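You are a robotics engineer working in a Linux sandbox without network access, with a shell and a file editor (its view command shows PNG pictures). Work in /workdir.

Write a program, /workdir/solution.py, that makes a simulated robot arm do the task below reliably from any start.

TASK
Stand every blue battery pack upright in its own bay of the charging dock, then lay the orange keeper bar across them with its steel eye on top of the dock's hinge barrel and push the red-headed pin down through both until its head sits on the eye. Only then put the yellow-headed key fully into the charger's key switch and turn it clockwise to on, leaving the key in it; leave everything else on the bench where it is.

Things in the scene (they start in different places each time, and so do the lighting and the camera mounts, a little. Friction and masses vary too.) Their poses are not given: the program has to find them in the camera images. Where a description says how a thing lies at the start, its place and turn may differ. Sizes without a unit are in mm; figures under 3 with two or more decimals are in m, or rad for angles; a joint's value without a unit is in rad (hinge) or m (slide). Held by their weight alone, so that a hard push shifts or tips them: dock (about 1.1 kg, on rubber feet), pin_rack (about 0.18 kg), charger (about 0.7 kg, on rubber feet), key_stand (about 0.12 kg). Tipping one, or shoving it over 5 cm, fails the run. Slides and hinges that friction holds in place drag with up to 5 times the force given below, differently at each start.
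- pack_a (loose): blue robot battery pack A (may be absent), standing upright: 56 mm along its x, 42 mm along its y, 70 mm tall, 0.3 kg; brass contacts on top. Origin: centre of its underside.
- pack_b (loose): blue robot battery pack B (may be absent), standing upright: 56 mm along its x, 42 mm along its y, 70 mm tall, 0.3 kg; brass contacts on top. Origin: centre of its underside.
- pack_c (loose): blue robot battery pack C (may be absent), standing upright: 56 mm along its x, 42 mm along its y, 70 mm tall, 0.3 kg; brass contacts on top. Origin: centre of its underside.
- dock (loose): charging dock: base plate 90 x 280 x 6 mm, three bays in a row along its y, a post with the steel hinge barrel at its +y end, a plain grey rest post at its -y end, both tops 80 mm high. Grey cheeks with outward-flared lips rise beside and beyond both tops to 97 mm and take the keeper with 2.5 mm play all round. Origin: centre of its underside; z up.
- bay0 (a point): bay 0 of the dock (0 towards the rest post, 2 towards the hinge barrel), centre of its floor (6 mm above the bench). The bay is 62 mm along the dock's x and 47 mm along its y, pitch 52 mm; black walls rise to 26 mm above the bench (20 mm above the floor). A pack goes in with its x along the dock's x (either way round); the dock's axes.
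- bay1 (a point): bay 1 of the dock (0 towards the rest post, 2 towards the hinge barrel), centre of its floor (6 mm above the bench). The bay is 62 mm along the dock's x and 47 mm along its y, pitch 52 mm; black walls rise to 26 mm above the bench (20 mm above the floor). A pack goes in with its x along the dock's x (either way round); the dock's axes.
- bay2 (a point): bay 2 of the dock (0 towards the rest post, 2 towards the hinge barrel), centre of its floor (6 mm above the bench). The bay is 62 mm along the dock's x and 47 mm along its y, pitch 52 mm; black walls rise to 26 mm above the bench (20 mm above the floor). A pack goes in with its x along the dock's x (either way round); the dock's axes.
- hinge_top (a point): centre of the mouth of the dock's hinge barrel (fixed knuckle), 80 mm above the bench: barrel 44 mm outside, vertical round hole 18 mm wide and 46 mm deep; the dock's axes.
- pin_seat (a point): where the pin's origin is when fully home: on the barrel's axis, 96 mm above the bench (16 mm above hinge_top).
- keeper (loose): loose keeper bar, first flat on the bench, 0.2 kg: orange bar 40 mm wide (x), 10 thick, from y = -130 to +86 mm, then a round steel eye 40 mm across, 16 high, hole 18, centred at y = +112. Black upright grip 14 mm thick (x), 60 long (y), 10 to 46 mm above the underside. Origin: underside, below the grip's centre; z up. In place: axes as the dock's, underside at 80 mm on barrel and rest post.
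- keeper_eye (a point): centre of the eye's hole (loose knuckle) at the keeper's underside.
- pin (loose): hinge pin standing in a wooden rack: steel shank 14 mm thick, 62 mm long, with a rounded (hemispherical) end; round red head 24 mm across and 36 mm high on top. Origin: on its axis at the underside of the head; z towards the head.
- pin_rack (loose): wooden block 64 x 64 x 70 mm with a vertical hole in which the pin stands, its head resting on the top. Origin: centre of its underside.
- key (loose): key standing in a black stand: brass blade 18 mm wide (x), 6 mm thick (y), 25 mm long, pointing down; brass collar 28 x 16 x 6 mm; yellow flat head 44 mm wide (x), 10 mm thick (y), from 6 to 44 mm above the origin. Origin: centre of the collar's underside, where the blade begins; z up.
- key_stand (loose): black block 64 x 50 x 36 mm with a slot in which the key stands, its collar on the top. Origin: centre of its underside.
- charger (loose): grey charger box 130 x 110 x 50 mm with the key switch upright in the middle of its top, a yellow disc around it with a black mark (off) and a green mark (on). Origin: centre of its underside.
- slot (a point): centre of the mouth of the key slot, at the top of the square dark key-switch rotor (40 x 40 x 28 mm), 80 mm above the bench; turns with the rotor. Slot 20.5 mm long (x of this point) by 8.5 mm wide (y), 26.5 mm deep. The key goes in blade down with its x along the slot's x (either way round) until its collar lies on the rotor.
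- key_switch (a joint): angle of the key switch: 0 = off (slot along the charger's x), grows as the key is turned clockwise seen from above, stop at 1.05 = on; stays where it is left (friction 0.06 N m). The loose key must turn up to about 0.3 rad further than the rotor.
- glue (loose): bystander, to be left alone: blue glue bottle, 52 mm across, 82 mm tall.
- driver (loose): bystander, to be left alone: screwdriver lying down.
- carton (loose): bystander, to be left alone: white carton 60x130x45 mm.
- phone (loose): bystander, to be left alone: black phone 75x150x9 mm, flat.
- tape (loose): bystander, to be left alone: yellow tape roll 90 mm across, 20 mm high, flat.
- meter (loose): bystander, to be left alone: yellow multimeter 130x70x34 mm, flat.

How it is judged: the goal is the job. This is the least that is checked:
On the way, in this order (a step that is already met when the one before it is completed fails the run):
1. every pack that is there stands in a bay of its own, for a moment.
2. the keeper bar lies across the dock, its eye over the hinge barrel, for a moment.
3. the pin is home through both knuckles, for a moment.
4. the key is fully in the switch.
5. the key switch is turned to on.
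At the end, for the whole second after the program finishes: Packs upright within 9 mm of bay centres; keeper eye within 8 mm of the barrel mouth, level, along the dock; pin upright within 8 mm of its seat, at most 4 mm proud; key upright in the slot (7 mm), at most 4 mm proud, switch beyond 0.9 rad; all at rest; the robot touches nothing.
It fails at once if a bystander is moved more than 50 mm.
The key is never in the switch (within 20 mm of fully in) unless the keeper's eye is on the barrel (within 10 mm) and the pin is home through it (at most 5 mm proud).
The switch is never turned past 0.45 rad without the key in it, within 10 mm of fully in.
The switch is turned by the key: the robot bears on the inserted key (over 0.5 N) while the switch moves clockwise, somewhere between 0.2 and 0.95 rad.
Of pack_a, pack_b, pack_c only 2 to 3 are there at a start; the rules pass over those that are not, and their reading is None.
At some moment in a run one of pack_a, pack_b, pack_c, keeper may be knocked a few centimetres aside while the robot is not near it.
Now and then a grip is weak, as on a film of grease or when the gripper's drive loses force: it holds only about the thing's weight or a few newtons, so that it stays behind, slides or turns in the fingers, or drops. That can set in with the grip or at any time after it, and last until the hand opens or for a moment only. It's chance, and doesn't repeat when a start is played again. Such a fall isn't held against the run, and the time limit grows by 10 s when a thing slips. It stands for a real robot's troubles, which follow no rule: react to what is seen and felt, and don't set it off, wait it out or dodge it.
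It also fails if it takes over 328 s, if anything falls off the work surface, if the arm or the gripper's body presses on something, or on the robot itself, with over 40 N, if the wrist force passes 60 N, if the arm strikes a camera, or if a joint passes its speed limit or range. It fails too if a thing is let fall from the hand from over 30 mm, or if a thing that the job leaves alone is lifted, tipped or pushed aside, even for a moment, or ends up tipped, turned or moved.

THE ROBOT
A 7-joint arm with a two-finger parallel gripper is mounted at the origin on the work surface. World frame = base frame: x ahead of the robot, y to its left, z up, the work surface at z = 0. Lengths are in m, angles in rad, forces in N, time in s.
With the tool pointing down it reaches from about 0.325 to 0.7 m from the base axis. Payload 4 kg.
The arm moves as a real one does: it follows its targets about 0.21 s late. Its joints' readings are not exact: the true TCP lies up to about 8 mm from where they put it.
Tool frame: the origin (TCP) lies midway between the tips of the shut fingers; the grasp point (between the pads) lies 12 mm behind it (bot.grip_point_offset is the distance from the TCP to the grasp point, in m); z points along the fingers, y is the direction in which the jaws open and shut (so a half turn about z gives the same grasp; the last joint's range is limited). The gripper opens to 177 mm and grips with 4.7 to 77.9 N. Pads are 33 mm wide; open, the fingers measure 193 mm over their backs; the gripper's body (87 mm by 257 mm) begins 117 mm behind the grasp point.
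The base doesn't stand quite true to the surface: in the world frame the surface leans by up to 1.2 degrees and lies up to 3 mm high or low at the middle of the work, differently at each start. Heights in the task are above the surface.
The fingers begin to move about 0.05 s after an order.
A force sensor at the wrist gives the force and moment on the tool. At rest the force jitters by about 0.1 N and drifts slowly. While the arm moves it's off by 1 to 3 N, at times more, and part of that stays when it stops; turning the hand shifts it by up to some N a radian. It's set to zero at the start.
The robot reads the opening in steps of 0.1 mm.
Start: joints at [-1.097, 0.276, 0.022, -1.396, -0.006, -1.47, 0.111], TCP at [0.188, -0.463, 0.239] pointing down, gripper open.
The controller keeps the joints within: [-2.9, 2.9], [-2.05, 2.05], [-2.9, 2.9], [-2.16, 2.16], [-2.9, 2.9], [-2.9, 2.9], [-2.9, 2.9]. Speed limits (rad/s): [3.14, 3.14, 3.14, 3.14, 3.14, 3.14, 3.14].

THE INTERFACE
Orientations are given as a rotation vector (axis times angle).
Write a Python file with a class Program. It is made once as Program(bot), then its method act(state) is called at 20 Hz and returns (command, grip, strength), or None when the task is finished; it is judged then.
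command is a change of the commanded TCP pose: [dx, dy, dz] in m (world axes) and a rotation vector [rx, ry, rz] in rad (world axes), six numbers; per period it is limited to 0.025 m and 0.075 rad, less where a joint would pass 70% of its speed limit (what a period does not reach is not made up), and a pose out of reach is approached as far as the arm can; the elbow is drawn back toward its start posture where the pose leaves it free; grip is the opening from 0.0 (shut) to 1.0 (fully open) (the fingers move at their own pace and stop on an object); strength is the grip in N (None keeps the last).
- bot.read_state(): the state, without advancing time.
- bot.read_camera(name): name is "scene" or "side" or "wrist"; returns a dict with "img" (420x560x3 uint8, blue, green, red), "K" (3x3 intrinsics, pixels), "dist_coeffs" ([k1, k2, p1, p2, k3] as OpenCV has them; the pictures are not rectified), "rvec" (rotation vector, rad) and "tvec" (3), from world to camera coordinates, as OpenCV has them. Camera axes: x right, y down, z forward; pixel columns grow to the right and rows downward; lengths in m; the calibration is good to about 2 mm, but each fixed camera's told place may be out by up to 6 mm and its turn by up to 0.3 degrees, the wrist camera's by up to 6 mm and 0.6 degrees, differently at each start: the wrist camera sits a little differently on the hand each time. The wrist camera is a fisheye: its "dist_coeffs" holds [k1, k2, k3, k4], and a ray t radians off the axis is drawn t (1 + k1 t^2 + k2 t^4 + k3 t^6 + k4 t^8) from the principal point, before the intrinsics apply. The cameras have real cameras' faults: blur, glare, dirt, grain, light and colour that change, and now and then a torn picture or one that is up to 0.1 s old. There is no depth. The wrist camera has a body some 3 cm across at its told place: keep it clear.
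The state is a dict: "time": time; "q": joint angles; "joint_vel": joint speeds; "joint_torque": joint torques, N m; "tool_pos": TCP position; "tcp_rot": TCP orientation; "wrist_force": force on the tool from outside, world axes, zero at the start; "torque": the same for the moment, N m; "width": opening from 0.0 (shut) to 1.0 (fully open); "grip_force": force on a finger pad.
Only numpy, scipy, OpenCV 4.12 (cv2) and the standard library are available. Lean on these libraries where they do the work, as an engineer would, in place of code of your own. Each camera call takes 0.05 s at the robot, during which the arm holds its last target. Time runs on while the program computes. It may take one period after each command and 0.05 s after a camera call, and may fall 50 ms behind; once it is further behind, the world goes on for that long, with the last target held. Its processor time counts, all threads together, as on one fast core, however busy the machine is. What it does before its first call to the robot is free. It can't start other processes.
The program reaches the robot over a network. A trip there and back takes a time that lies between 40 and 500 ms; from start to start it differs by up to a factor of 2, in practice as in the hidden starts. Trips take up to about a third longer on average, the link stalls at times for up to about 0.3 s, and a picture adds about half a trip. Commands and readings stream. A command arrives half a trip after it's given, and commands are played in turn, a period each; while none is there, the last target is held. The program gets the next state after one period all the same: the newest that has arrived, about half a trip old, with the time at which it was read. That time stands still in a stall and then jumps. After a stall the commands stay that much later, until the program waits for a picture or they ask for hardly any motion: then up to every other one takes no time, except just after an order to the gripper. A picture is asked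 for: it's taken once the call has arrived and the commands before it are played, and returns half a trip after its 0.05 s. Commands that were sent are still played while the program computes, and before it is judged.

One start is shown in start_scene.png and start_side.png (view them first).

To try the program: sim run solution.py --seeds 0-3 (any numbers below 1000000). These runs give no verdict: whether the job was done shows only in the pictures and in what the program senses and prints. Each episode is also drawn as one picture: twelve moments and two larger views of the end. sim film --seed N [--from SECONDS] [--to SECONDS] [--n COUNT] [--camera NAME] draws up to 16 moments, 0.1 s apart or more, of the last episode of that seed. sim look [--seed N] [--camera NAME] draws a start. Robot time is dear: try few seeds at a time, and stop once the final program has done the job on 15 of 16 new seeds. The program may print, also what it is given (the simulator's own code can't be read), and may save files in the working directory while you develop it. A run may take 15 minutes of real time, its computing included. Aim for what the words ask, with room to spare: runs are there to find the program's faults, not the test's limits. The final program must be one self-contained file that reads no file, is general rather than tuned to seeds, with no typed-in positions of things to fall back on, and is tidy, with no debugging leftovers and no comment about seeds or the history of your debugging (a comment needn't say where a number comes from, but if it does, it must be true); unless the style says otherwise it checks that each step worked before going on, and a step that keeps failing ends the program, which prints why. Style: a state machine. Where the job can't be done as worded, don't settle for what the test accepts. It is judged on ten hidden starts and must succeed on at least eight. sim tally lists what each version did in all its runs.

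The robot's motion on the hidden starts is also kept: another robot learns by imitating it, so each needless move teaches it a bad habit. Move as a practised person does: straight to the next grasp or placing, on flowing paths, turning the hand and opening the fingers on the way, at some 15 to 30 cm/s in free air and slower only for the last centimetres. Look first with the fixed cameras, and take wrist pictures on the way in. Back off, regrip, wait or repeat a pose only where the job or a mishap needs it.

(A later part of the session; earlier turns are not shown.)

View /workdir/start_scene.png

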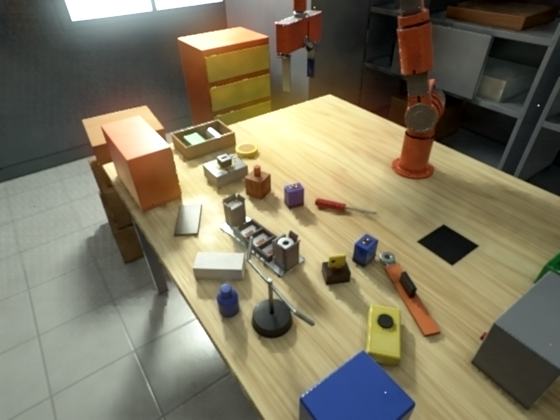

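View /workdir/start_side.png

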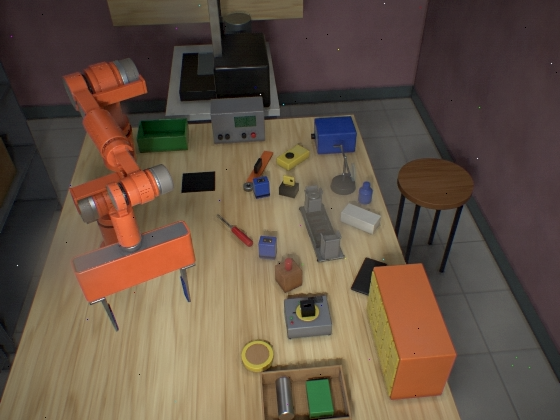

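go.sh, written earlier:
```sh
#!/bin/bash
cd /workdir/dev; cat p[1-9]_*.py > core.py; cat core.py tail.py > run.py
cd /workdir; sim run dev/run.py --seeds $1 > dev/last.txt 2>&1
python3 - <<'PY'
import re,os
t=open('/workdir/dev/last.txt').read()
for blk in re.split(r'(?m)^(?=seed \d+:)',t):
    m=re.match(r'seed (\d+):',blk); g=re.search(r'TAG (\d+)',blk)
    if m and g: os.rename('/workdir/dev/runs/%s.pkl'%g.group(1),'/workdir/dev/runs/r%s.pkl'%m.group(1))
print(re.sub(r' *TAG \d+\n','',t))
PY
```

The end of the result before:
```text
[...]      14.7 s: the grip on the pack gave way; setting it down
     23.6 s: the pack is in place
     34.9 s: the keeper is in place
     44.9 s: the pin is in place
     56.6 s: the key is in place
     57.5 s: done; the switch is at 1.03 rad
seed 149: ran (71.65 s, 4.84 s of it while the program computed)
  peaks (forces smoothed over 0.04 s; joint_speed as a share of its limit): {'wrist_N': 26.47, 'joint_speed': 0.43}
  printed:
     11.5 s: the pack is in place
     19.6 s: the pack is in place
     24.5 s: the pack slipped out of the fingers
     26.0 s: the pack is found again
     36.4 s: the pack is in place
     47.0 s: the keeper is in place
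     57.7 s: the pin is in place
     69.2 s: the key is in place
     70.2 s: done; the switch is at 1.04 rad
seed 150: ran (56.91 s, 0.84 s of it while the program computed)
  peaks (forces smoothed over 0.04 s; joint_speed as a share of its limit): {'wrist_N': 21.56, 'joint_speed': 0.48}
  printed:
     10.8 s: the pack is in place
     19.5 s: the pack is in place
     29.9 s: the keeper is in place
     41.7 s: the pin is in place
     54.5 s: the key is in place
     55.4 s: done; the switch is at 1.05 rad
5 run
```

```bash
cd /workdir; sim film --seed 142 --from 56 --to 65 --n 16 --camera wrist; cp $(ls -t pics/part* | head -1) dev/a.png; sim film --seed 142 --from 56 --to 65 --n 16 --camera side; cp $(ls -t pics/part* | head -1) dev/b.png; python3 -c "
import cv2,numpy as np
h,w=225,300
a=cv2.imread('dev/a.png'); b=cv2.imread('dev/b.png')
def T(im,r,c,y0,y1,x0,x1):
    o=cv2.resize(im[r*h+y0:r*h+y1,c*w+x0:c*w+x1],(250,250),interpolation=cv2.INTER_CUBIC); o[:14,:75]=im[r*h:r*h+14,c*w:c*w+75]; return o
R=[np.hstack([T(im,r,c,*box) for r in rs for c in range(4)]) for rs in((0,1),(2,3)) for im,box in((a,(85,145,128,188)),(b,(90,190,110,210)))]
cv2.imwrite('dev/v.png',np.vstack(R))"
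```

View /workdir/dev/v.png

```text
picture: /workdir/pics/part_23_142.png
picture: /workdir/pics/part_24_142.png
```

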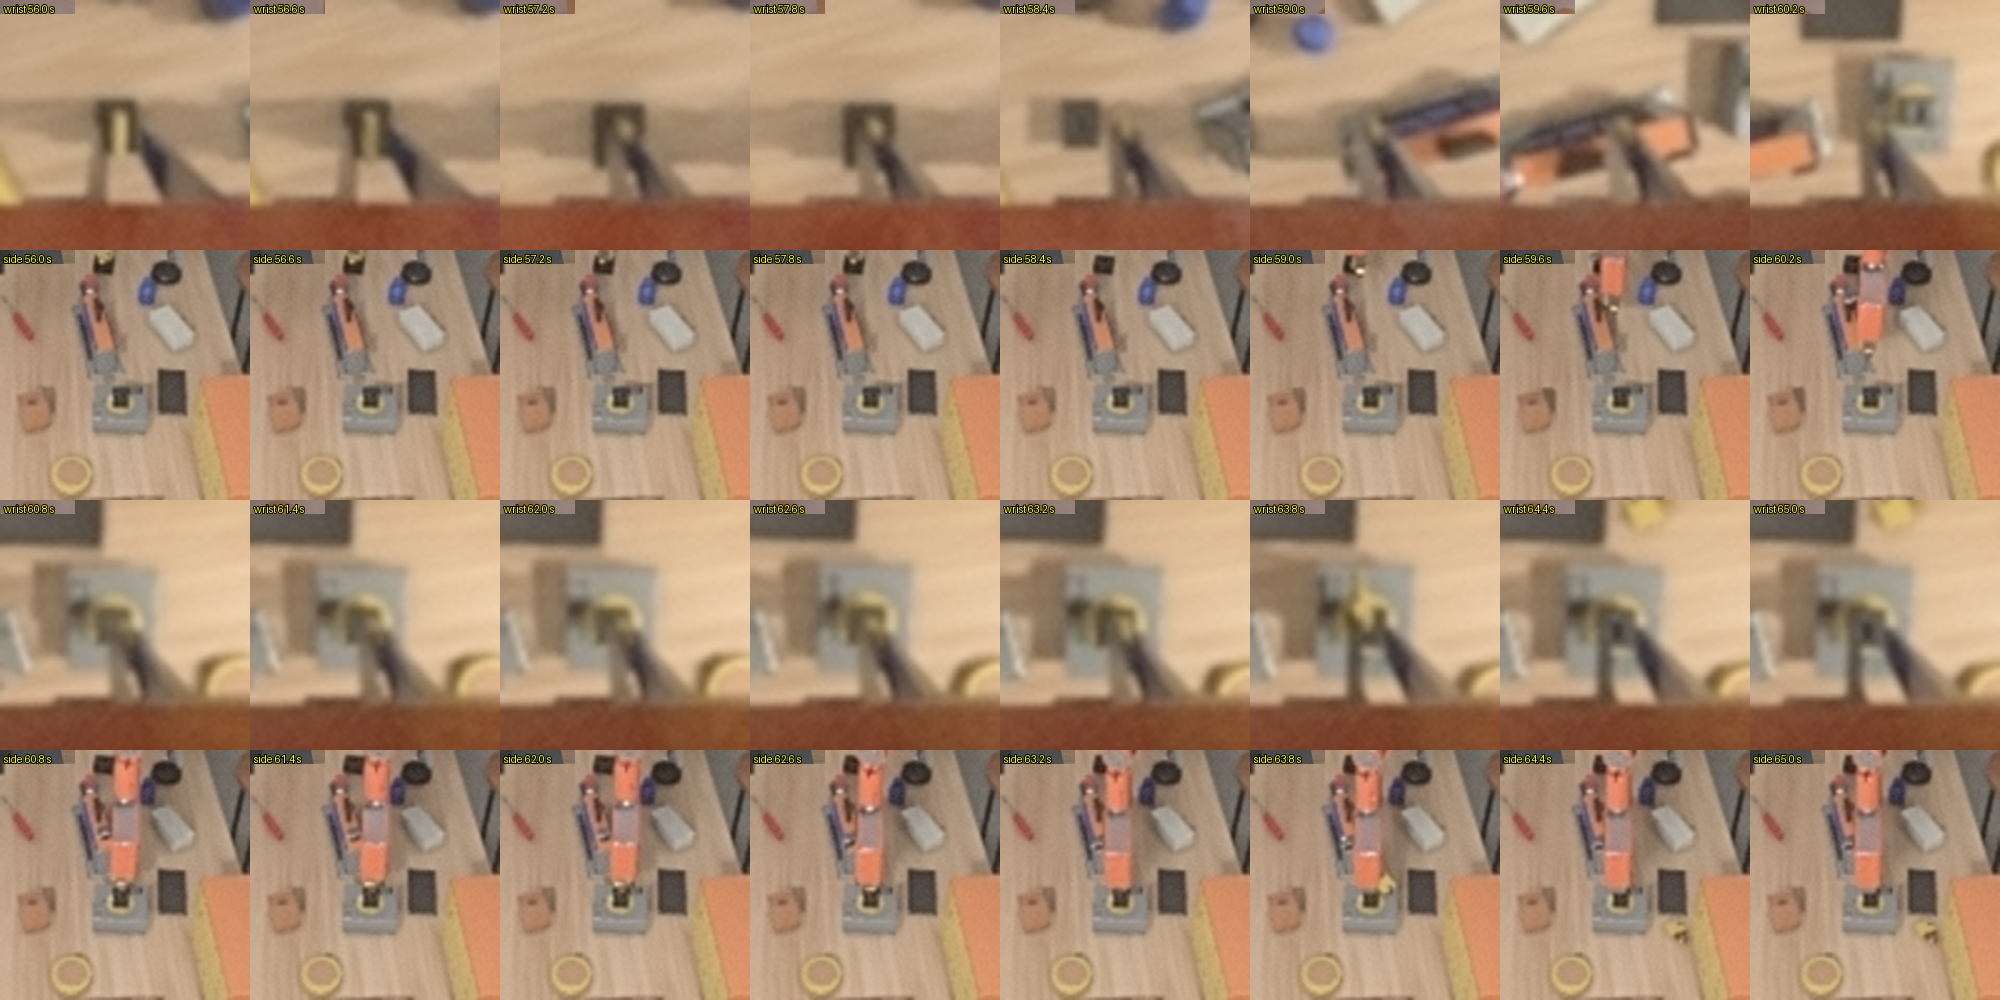

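```bash
cd /workdir/dev; export OPENBLAS_NUM_THREADS=1; python3 - <<'E'
from ed import sub
sub('tail.py',"class Program(_Base):","""_lower=Arm.lower
def _lw(s,*a,**k):
    r=yield from _lower(s,*a,**k); _G['p'].out('reached',r); return r
Arm.lower=_lw
class Program(_Base):""")
E
./go.sh 142 | tail -8; python3 rep.py 142 | cut -c1-150 | sed -n '/approach key/,$p'
```

```text
     26.6 s: the pack is in place
     37.0 s: the keeper is in place
     48.1 s: the pin is in place
     61.7 s: the key is in place
     62.7 s: done; the switch is at 1.06 rad
seed 142 drawn, picture: /workdir/pics/film_100_142.png
1 run

  48.1 >> approach key w=39.9
  51.1 look#18 hand:0.94 dock:0.83 pin:0.87 stand:1.00 key:0.99 glue:0.81 pack:0.83 pack:0.86
  51.1 >> grasp key w=34.0
  52.6 >> carry key w=9.9
  55.7 >> align key w=9.9
  56.2 look#19 hand:0.94 charger:0.92 rotor:0.81 dock:0.84 keeper:0.73 pack:0.86 pack:0.81 pack:0.83
  56.8    polish 0.30 [ 617.04 -290.42  117.9 ] lean 1
  56.8    polish 0.30 [ 616.79 -290.81  116.51] lean 1
  56.8    polish 0.31 [ 614.86 -289.66   76.81] lean 8
  56.8    polish 0.31 [ 616.77 -290.31  117.3 ] lean 1
  56.8    polish 0.30 [ 616.9  -290.46  117.94] lean 1
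  56.8 hold False 0.5014825641999302 [ 0.29 -0.    0.01] [0.1  0.22 0.  ] shift [ 0.84  1.12 -0.83]
  56.8 >> insert key w=9.9
  58.9 reached 0.0006639339489397171
  58.9 >> turn key w=9.9
  61.2 >> release key w=9.8
  61.7 look#22 hand:0.85 charger:0.98 rack:1.00
  61.7 NOTE the key is in place
  61.7 >> finish key w=25.9
  62.7 NOTE done; the switch is at 1.06 rad
  62.7 >>  key w=26.0
```

```bash
cd /workdir/dev; export OPENBLAS_NUM_THREADS=1; python3 - <<'E'
from lib import *
exec(open('core.py').read()); exec(open('viz.py').read())
rows=[]
for s,i in ((142,19),(43,None),(46,None),(47,None)):
    d=pickle.load(open('runs/r%s.pkl'%s,'rb')); P=d['pics']
    if i is None: i=max(j for j,p in enumerate(P) if p['where']=='align' and p['name']=='wrist')
    r=P[i]; T=inverse(r['told']); p=Picture(r['name'],dict(img=r['img'],K=r['K'],dist_coeffs=r['dist'],tvec=T[:3,3],rvec=rotvec(T[:3,:3])),r['state'])
    w=World(); w.take_in(p); a=r['after']; p.camera.parent=None; p.camera.local=a['cam']; w.hand.local=a['hand']
    for k,T,q in a['things']: t=w.add(k,None,T,np.eye(6))
    key=[t for t in w.things if t.kind=='key']
    im=overlay(w,p,8,key); raw=cv2.resize(p.image,None,fx=8,fy=8,interpolation=cv2.INTER_CUBIC)
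    rows.append(np.vstack([raw[1550:2050,2120:2560],im[1550:2050,2120:2560]]))
cv2.imwrite('v.png',np.hstack(rows))
E
```

View /workdir/dev/v.png

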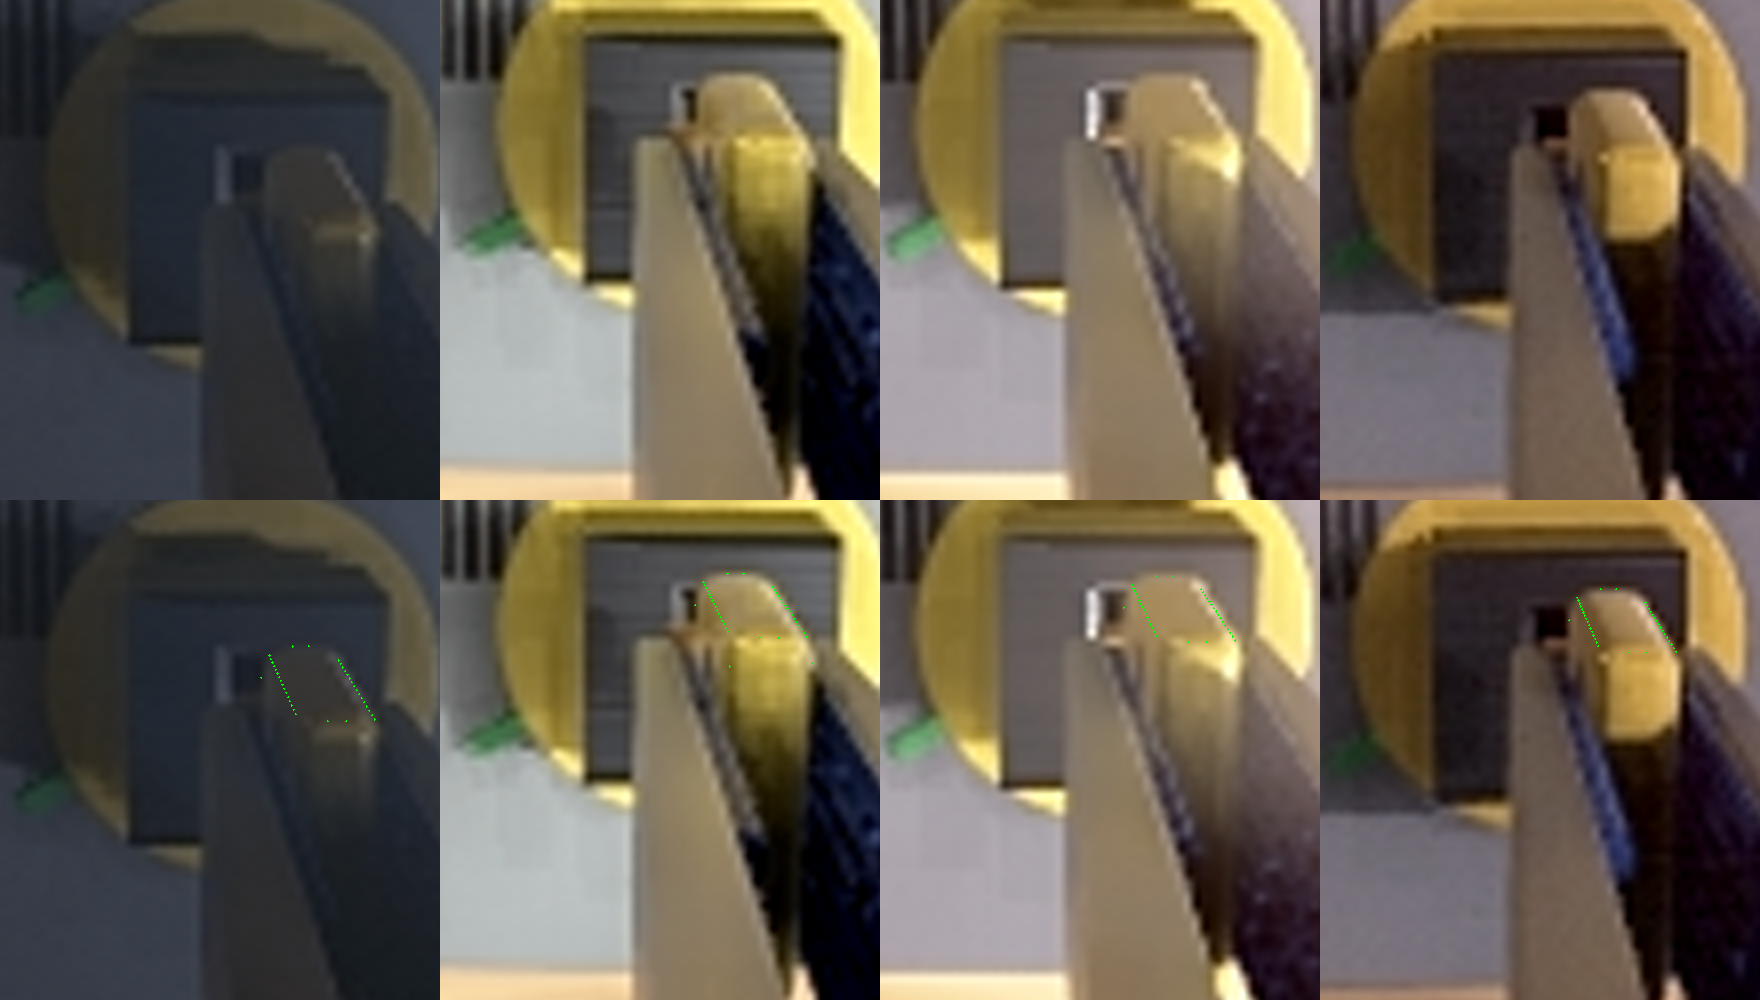

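```bash
cd /workdir/dev; export OPENBLAS_NUM_THREADS=1; python3 - <<'E'
from ed import sub
s=open('p7_job.py').read()
a=s.index('            starts = [pose(Z * slide'); b=s.index('        world.measure(picture, thing)\n        return False')
s=s[:a]+'''            starts = [pose(Z * slide * MM) @ middle @ pose(turn=Y * pitch * DEG) @ inverse(middle) @ thing.local
                      for slide in (0, 8, 16, 24, 32) for pitch in (0, 14, -14, 28, -28, 42, -42)]
            starts = sorted((local for local in starts if reach_in(thing, local) > 5 * MM),
                            key=lambda local: -finder.align(thing.shape, on_bench @ local, 5 * MM, DEG, 1.2)[0])
            score, T = max((finder.polish(thing, on_bench @ local, doubt(local, (2.5, 0.3, 4), (0.3, 6, 0.3)))
                            for local in starts[:4]), key=first, default=(0, on_bench))
            score_as_held, _ = finder.polish(thing, on_bench @ thing.local, spread(0.5, 0.3))
            local = inverse(on_bench) @ T
            slip = inverse(thing.local) @ local
            marked = np.linalg.norm(slip[:3, 3]) > 3 * MM or lean(slip) > 3 * DEG
            clear = score > max(score_as_held + (0.04 if self.arm.doubtful else 0.08), 0.48)
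            if marked and clear and reach_in(thing, local) > 3 * MM:
                world.reset(thing, world.hand, local, doubt(local, (1, 0.3, 1.5), (0.3, 1.5, 0.3)))
                world.measure(picture, thing)
                return True
'''+s[b:]
open('p7_job.py','w').write(s)
sub('p7_job.py','''def seated_doubt(''','''def reach_in(thing, local):
    """How far the thing reaches in between the fingers, at this pose in the tool frame."""
    return -apply(local, thing.shape.corners)[:, 2].min()


def seated_doubt(''',
'''    def reach_in(self):
        """How far the thing reaches in between the fingers."""
        return -apply(inverse(self.grip.pose), self.thing.shape.corners)[:, 2].min()
''','''    def short_of(self, T):
        """The hand pose T of the grip, drawn back until the fingertips are clear of the thing."""
        return T @ pose(-Z * (reach_in(self.thing, inverse(self.grip.pose)) + 20 * MM))
''','planned @ pose(-Z * (self.reach_in() + 20 * MM))','self.short_of(planned)','goal @ pose(-Z * (self.reach_in() + 20 * MM))','self.short_of(goal)',
'''            held = self.grip._replace''','''            arm.doubtful = True
            held = self.grip._replace''',
'''        arm.strength = GENTLE_GRIP
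        height =''','''        # If it is not certain how the thing sits in the fingers, it goes on down until the seat is felt.
        overtravel = 40 * MM if arm.doubtful else handling.overtravel
        arm.strength = GENTLE_GRIP
        height =''','handling.limit, handling.overtravel)','handling.limit, overtravel)')
E
python3 replay.py 31 6 | grep -E "hold|polish"; python3 replay.py 142 | grep -E "hold|polish" | tail -6
cat > inj2.py <<'E'
_P=Program
class Program(_P):
    """Pretends a felt weakness on every load, and a false 18 mm slide of the key."""
    def align(s):
        s.arm.doubtful=True
        r=yield from super().align()
        if s.thing.kind=='key' and r==s.insert: s.thing.local=pose(Z*.014)@s.thing.local; s.out('FAKE')
        return r
E
./go.sh 142 inj2.py | grep -v drawn; python3 rep.py 142 | grep -E "reached|hold|FAKE" | cut -c1-120
```

```text
   9.9    polish 0.56 [618.82   2.84  25.36] lean 11
   9.9    polish 0.48 [619.98  27.93  30.74] lean 10
   9.9    polish 0.45 [618.77  -1.42  43.19] lean 32
   9.9    polish 0.53 [618.54   3.63  26.68] lean 10
   9.9    polish 0.43 [619.46  21.32  48.81] lean 1
   9.9 hold True 0.9196050642537594 [  0.36  16.71 -21.9 ] [10.8   0.81 -3.37] shift [-0.32  6.08 26.35]
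  56.8    polish 0.30 [ 617.04 -290.43  117.88] lean 1
  56.8    polish 0.30 [ 616.71 -291.16  115.96] lean 1
  56.8    polish 0.29 [ 616.91 -290.69  117.35] lean 1
  56.8    polish 0.30 [ 616.94 -290.13  117.39] lean 1
  56.8    polish 0.30 [ 616.89 -290.47  117.96] lean 1
  56.8 hold False 0.5014824137041086 [ 0.32 -0.01  0.02] [0.1  0.22 0.01] shift [ 0.85  1.14 -0.99]
seed 142: ran (84.63 s, 8.91 s of it while the program computed)
  peaks (forces smoothed over 0.04 s; joint_speed as a share of its limit): {'wrist_N': 28.85, 'joint_speed': 0.5}
  printed:
      6.8 s: the pack slipped out of the fingers
      8.2 s: the pack is found again
     21.5 s: the pack is in place
     30.4 s: the pack is in place
     40.1 s: the pack is in place
     51.9 s: the keeper is in place
     64.1 s: the pin is in place
     76.1 s: the key is in place
     82.2 s: the key is in place
     83.2 s: done; the switch is at 1.06 rad
1 run

  19.2 hold False 0.97241832725272 [ 0.04 -0.25  0.63] [-0.57 -0.05  0.02] shift [-0.98 -0.6   1.52]
  21.0 reached 0.0035441973307361874
  27.9 hold False 0.8628133681364706 [-0.06 -0.48  0.55] [0.7  0.01 0.12] shift [-0.58 -0.28 -0.17]
  29.9 reached 8.634175468121251e-05
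  37.4 hold False 0.949445110533673 [0.07 0.03 0.3 ] [-0.48 -0.05  0.01] shift [-0.05  0.63  0.01]
  39.6 reached -0.00022041610930025802
  49.0 hold False 0.9645301491898407 [-0.24 -0.56  0.5 ] [-0.31  0.06 -0.02] shift [ 0.6  -0.66 -0.66]
  51.3 reached 0.0015255349767283727
  60.1 hold False 0.9473821814795528 [-0.14 -0.25 -0.27] [-0.24 -0.08  0.  ] shift [-1.04 -0.32  0.26]
  63.6 reached -0.0008088101233174104
  72.7 hold False 0.5468029938955963 [ 0.11 -0.02 -0.03] [0.12 0.25 0.01] shift [-0.25  0.72 -1.94]
  72.7 FAKE
  75.6 reached -0.012001254562938999
```

```bash
cd /workdir/dev; cat p[1-9]_*.py > ../solution.py; cd ..; python3 -m pyflakes solution.py; awk 'length>120{print FILENAME": "FNR}' solution.py; sim run solution.py --seeds 160-165 | grep -v drawn
```

```bash
cd /workdir; sim run solution.py --seeds 166-170 | grep -v drawn
```

```text
seed 160: ran (54.41 s, 1.22 s of it while the program computed)
  peaks (forces smoothed over 0.04 s; joint_speed as a share of its limit): {'wrist_N': 22.32, 'joint_speed': 0.52}
  printed:
     10.8 s: the pack is in place
     19.6 s: the pack is in place
     30.2 s: the keeper is in place
     40.1 s: the pin is in place
     52.0 s: the key is in place
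     52.9 s: done; the switch is at 1.03 rad
seed 161: ran (53.77 s, 0.61 s of it while the program computed)
  peaks (forces smoothed over 0.04 s; joint_speed as a share of its limit): {'wrist_N': 28.71, 'joint_speed': 0.5}
  printed:
     10.6 s: the pack is in place
     18.8 s: the pack is in place
     29.5 s: the keeper is in place
     39.3 s: the pin is in place
     51.3 s: the key is in place
     52.3 s: done; the switch is at 1.05 rad
seed 162: ran (58.03 s, 1.12 s of it while the program computed)
  peaks (forces smoothed over 0.04 s; joint_speed as a share of its limit): {'wrist_N': 23.96, 'joint_speed': 0.52}
  printed:
     10.8 s: the pack is in place
     19.5 s: the pack is in place
     30.7 s: the keeper is in place
     42.3 s: the pin is in place
     55.6 s: the key is in place
     56.5 s: done; the switch is at 1.05 rad
seed 163: ran (64.37 s, 0.92 s of it while the program computed)
  peaks (forces smoothed over 0.04 s; joint_speed as a share of its limit): {'wrist_N': 24.48, 'joint_speed': 0.45}
  printed:
     10.2 s: the pack is in place
     18.2 s: the pack is in place
     27.0 s: the pack is in place
     37.3 s: the keeper is in place
     50.0 s: the pin is in place
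     62.0 s: the key is in place
     62.9 s: done; the switch is at 1.05 rad
seed 164: ran (64.21 s, 0.96 s of it while the program computed)
  peaks (forces smoothed over 0.04 s; joint_speed as a share of its limit): {'wrist_N': 29.3, 'joint_speed': 0.52}
  printed:
     10.3 s: the pack is in place
     18.8 s: the pack is in place
     27.9 s: the pack is in place
     39.3 s: the keeper is in place
     49.6 s: the pin is in place
     61.7 s: the key is in place
     62.7 s: done; the switch is at 1.04 rad
seed 165: ran (55.53 s, 0.92 s of it while the program computed)
  peaks (forces smoothed over 0.04 s; joint_speed as a share of its limit): {'wrist_N': 28.32, 'joint_speed': 0.33}
  printed:
     10.6 s: the pack is in place
     19.5 s: the pack is in place
     29.8 s: the keeper is in place
     41.0 s: the pin is in place
     53.1 s: the key is in place
     54.0 s: done; the switch is at 1.04 rad
6 run
```

```text
seed 166: ran (72.43 s, 7.27 s of it while the program computed)
  peaks (forces smoothed over 0.04 s; joint_speed as a share of its limit): {'wrist_N': 29.48, 'joint_speed': 0.5}
  printed:
     12.1 s: the pack is in place
     22.7 s: the pack is in place
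     31.9 s: the pack is in place
     45.5 s: the keeper is in place
     57.0 s: the pin is in place
     70.0 s: the key is in place
     71.0 s: done; the switch is at 1.04 rad
seed 167: ran (70.97 s, 1.15 s of it while the program computed)
  peaks (forces smoothed over 0.04 s; joint_speed as a share of its limit): {'wrist_N': 28.93, 'joint_speed': 0.5}
  printed:
      7.1 s: the pack slipped out of the fingers
     15.1 s: the pack is in place
     23.6 s: the pack is in place
     32.6 s: the pack is in place
     42.7 s: the keeper is in place
     55.5 s: the pin is in place
     68.5 s: the key is in place
     69.4 s: done; the switch is at 1.05 rad
seed 168: ran (54.53 s, 1.3 s of it while the program computed)
  peaks (forces smoothed over 0.04 s; joint_speed as a share of its limit): {'wrist_N': 27.96, 'joint_speed': 0.27}
  printed:
     10.3 s: the pack is in place
     19.8 s: the pack is in place
     30.0 s: the keeper is in place
     40.4 s: the pin is in place
     52.1 s: the key is in place
     53.1 s: done; the switch is at 1.05 rad
seed 169: ran (71.16 s, 0.62 s of it while the program computed)
  peaks (forces smoothed over 0.04 s; joint_speed as a share of its limit): {'wrist_N': 33.39, 'joint_speed': 0.37}
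  printed:
     10.2 s: the pack is in place
     19.2 s: the pack is in place
     28.5 s: the pack is in place
     33.1 s: the grip on the keeper gave way; setting it down
     42.0 s: the keeper is in place
     52.1 s: the pin is in place
     57.6 s: the grip on the key gave way; setting it down
     68.8 s: the key is in place
     69.7 s: done; the switch is at 1.05 rad
seed 170: ran (60.55 s, 0.83 s of it while the program computed)
  peaks (forces smoothed over 0.04 s; joint_speed as a share of its limit): {'wrist_N': 28.22, 'joint_speed': 0.5}
  printed:
     10.3 s: the pack is in place
     18.9 s: the pack is in place
     23.6 s: the grip on the keeper gave way; setting it down
     33.8 s: the keeper is in place
     45.7 s: the pin is in place
     58.1 s: the key is in place
     59.1 s: done; the switch is at 1.04 rad
5 run
```

```bash
cd /workdir; sim run solution.py --seeds 171-175 | grep -v drawn;  for s in $(seq 160 175); do sim film --seed $s --from 300 --n 1 --camera scene >/dev/null 2>&1; cp $(ls -t pics/part*_$s.png | head -1) dev/e_$s.png; done; python3 -c "
import cv2,numpy as np
R=[]
for s in range(160,176):
    im=cv2.imread('dev/e_%d.png'%s); o=cv2.resize(im[130:370,170:500],None,fx=1.6,fy=1.6,interpolation=cv2.INTER_CUBIC); o[:22,:130]=cv2.resize(im[:16,:95],(130,22)); cv2.putText(o,str(s),(5,50),0,.8,(255,0,0),2); R.append(o)
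cv2.imwrite('dev/v.png',np.vstack([np.hstack(R[i:i+4]) for i in range(0,16,4)]))"; sim tally | tail -9
```

View /workdir/dev/v.png

```text
seed 171: ran (61.04 s, 0.47 s of it while the program computed)
  peaks (forces smoothed over 0.04 s; joint_speed as a share of its limit): {'wrist_N': 27.98, 'joint_speed': 0.5}
  printed:
     10.1 s: the pack is in place
     18.3 s: the pack is in place
     26.7 s: the pack is in place
     36.9 s: the keeper is in place
     46.8 s: the pin is in place
     58.6 s: the key is in place
     59.6 s: done; the switch is at 1.04 rad
seed 172: ran (55.53 s, 0.85 s of it while the program computed)
  peaks (forces smoothed over 0.04 s; joint_speed as a share of its limit): {'wrist_N': 23.03, 'joint_speed': 0.48}
  printed:
     10.5 s: the pack is in place
     18.7 s: the pack is in place
     28.8 s: the keeper is in place
     40.4 s: the pin is in place
     53.1 s: the key is in place
     54.0 s: done; the switch is at 1.03 rad
seed 173: ran (63.33 s, 2.12 s of it while the program computed)
  peaks (forces smoothed over 0.04 s; joint_speed as a share of its limit): {'wrist_N': 30.74, 'joint_speed': 0.51}
  printed:
     10.6 s: the pack is in place
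     19.2 s: the pack is in place
     29.2 s: the keeper is in place
     41.9 s: the pin is in place
     53.8 s: the key is in place
     60.9 s: the key is in place
     61.9 s: done; the switch is at 1.04 rad
seed 174: ran (57.89 s, 0.68 s of it while the program computed)
  peaks (forces smoothed over 0.04 s; joint_speed as a share of its limit): {'wrist_N': 21.95, 'joint_speed': 0.48}
  printed:
     10.6 s: the pack is in place
     19.7 s: the pack is in place
     30.0 s: the keeper is in place
     42.2 s: the pin is in place
     55.4 s: the key is in place
     56.4 s: done; the switch is at 1.05 rad
seed 175: ran (55.51 s, 0.49 s of it while the program computed)
  peaks (forces smoothed over 0.04 s; joint_speed as a share of its limit): {'wrist_N': 22.08, 'joint_speed': 0.52}
  printed:
      9.7 s: the pack is in place
     18.9 s: the pack is in place
     28.1 s: the keeper is in place
     40.0 s: the pin is in place
     53.1 s: the key is in place
     54.0 s: done; the switch is at 1.04 rad
5 run
version 11, dev/run.py: 1 runs, on seeds 110; peak wrist force 17 N, highest fall 0 mm, largest shift of a thing to be left alone 1 mm
version 12, solution.py: 16 runs, on seeds 120-135; peak wrist force 31 N, highest fall 1 mm, largest shift of a thing to be left alone 2 mm
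version 13, dev/run.py: 1 runs, on seeds 131; peak wrist force 24 N, highest fall 0 mm, largest shift of a thing to be left alone 0 mm
version 14, dev/run.py: 2 runs, on seeds 43,131; peak wrist force 27 N, highest fall 0 mm, largest shift of a thing to be left alone 1 mm
version 15, dev/run.py: 2 runs, on seeds 47,131; peak wrist force 23 N, highest fall 0 mm, largest shift of a thing to be left alone 2 mm
version 16, solution.py: 11 runs, on seeds 140-150; peak wrist force 34 N, highest fall 42 mm, largest shift of a thing to be left alone 11 mm
version 17, dev/run.py: 1 runs, on seeds 142; peak wrist force 22 N, highest fall 0 mm, largest shift of a thing to be left alone 1 mm
version 18, dev/run.py: 1 runs, on seeds 142; peak wrist force 29 N, highest fall 0 mm, largest shift of a thing to be left alone 0 mm
version 19, solution.py as it stands: 16 runs, on seeds 160-175; peak wrist force 33 N, highest fall 0 mm, largest shift of a thing to be left alone 23 mm
```

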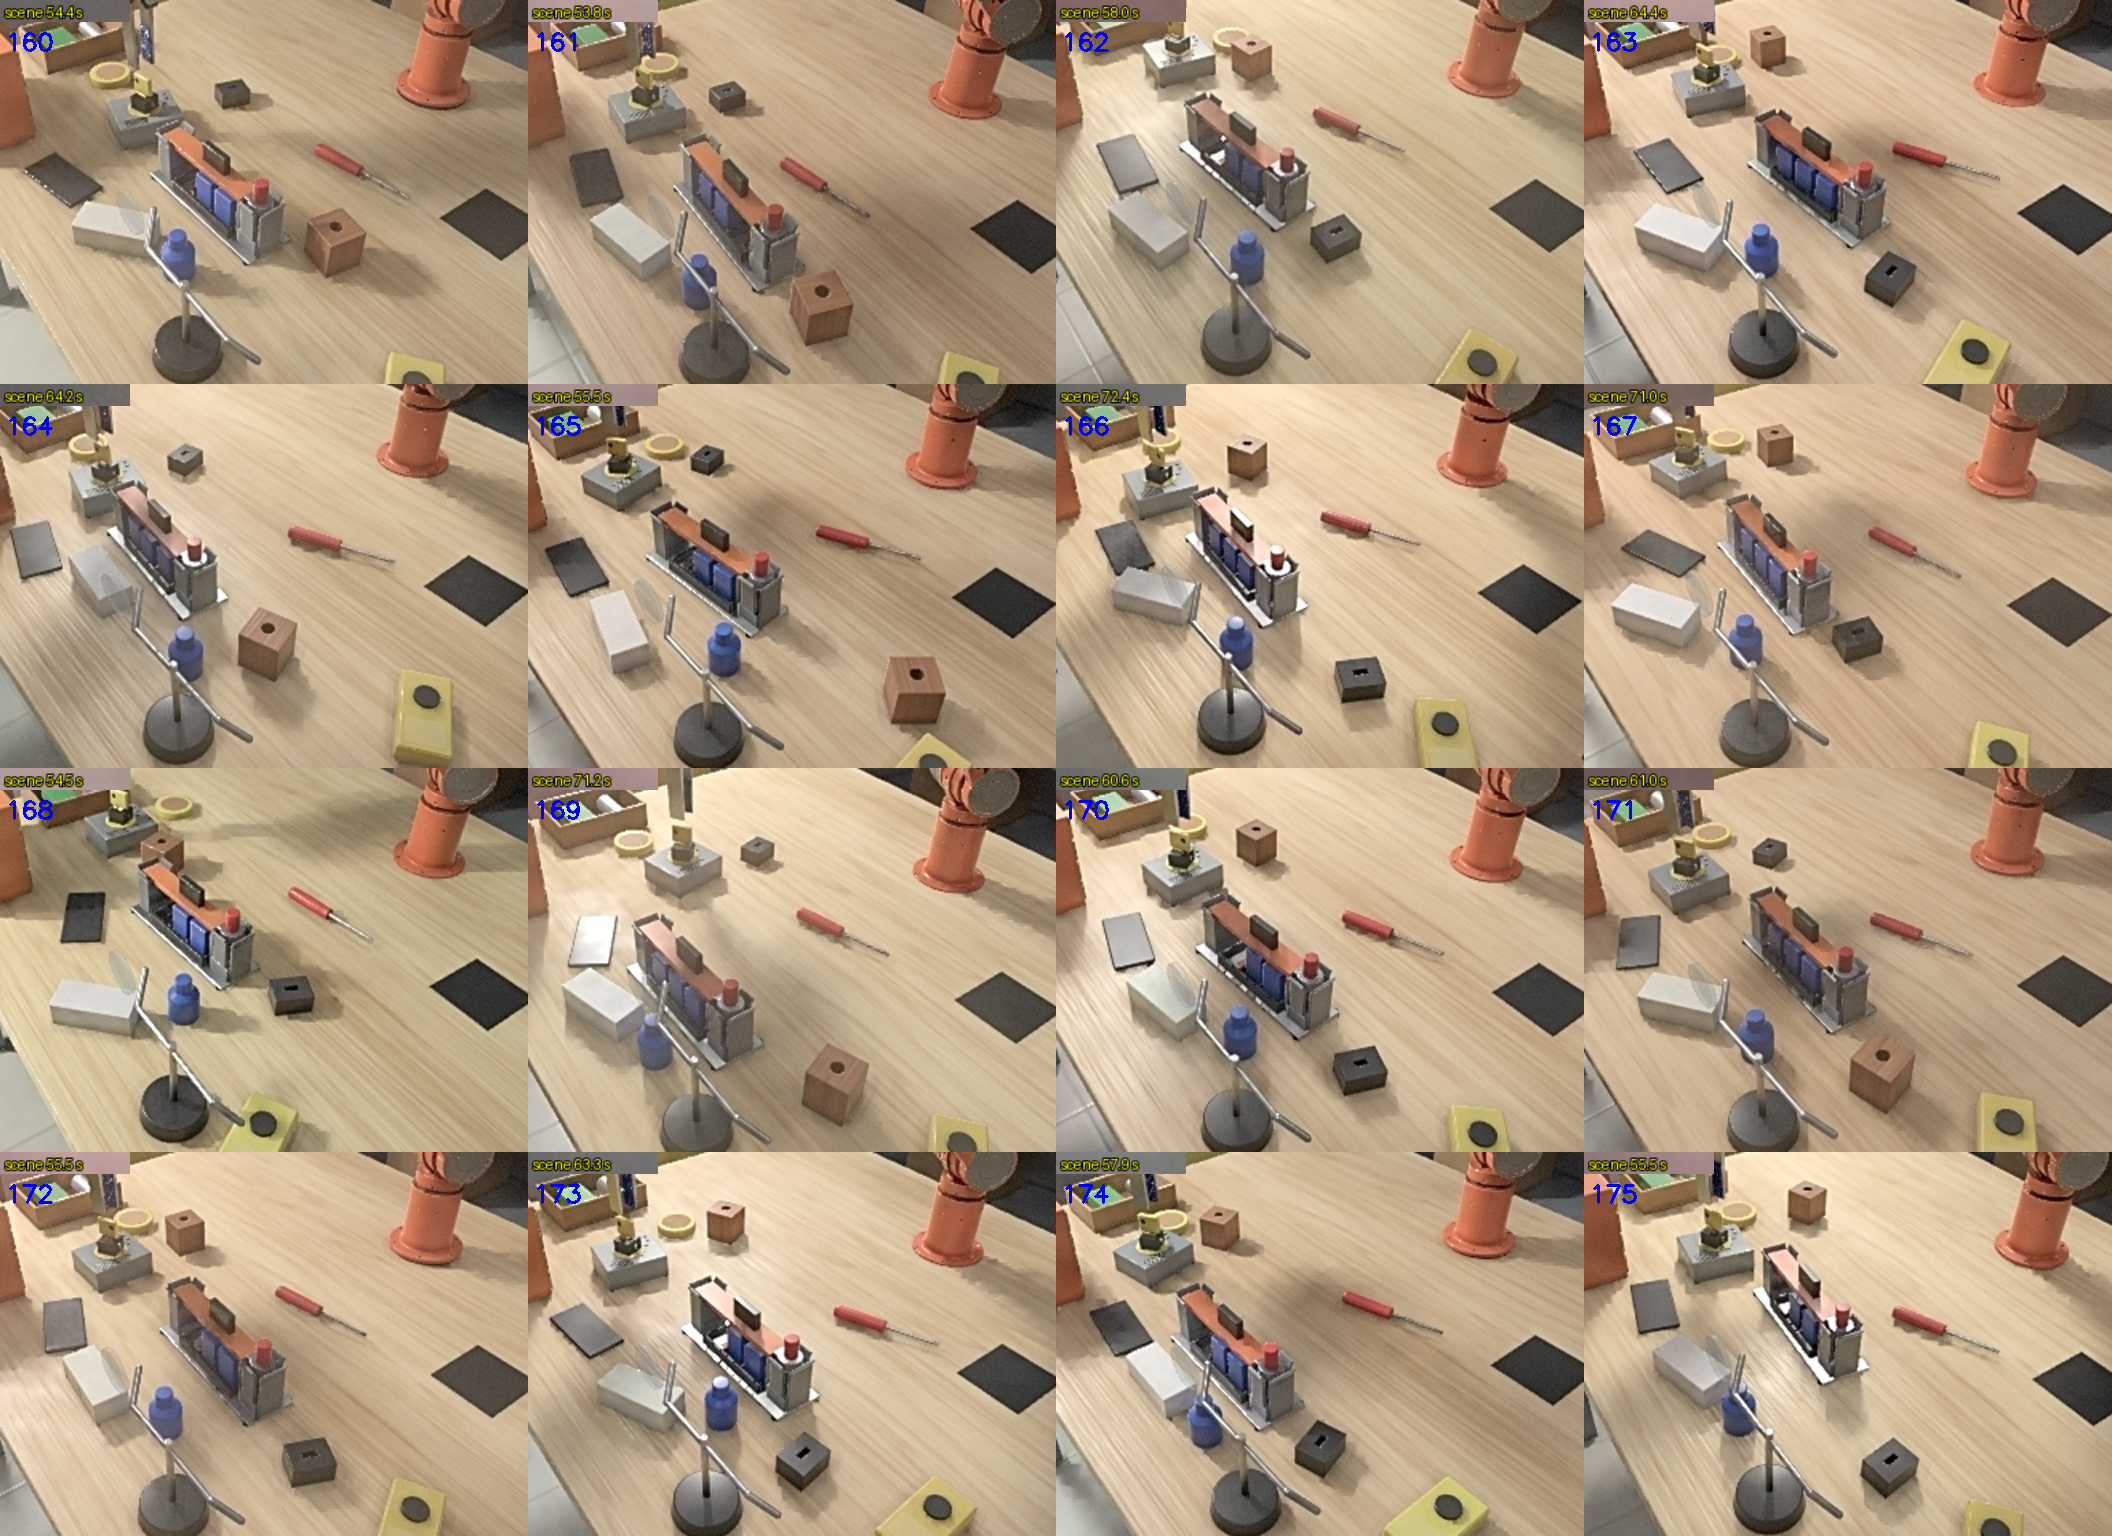

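```bash
cd /workdir; for s in $(seq 160 175); do sim film --seed $s --from 0 --to 0 --n 1 --camera scene >/dev/null 2>&1; cp $(ls -t pics/part*_$s.png | head -1) dev/s_$s.png; done; python3 -c "
import cv2,numpy as np
R=[]
for s in range(160,176):
    a,b=[cv2.cvtColor(cv2.imread('dev/%s_%d.png'%(k,s)),cv2.COLOR_BGR2GRAY)[120:430,150:500].astype(float) for k in 'se']
    a=a/cv2.GaussianBlur(a,(0,0),25); b=b/cv2.GaussianBlur(b,(0,0),25)
    o=np.clip(np.dstack([b,b,a])*150,0,255).astype(np.uint8); o=cv2.resize(o,None,fx=1.5,fy=1.5,interpolation=cv2.INTER_CUBIC); cv2.putText(o,str(s),(5,25),0,.8,(255,0,0),2); R.append(o)
cv2.imwrite('dev/v.png',np.vstack([np.hstack(R[i:i+4]) for i in range(0,16,4)]))"
```

View /workdir/dev/v.png

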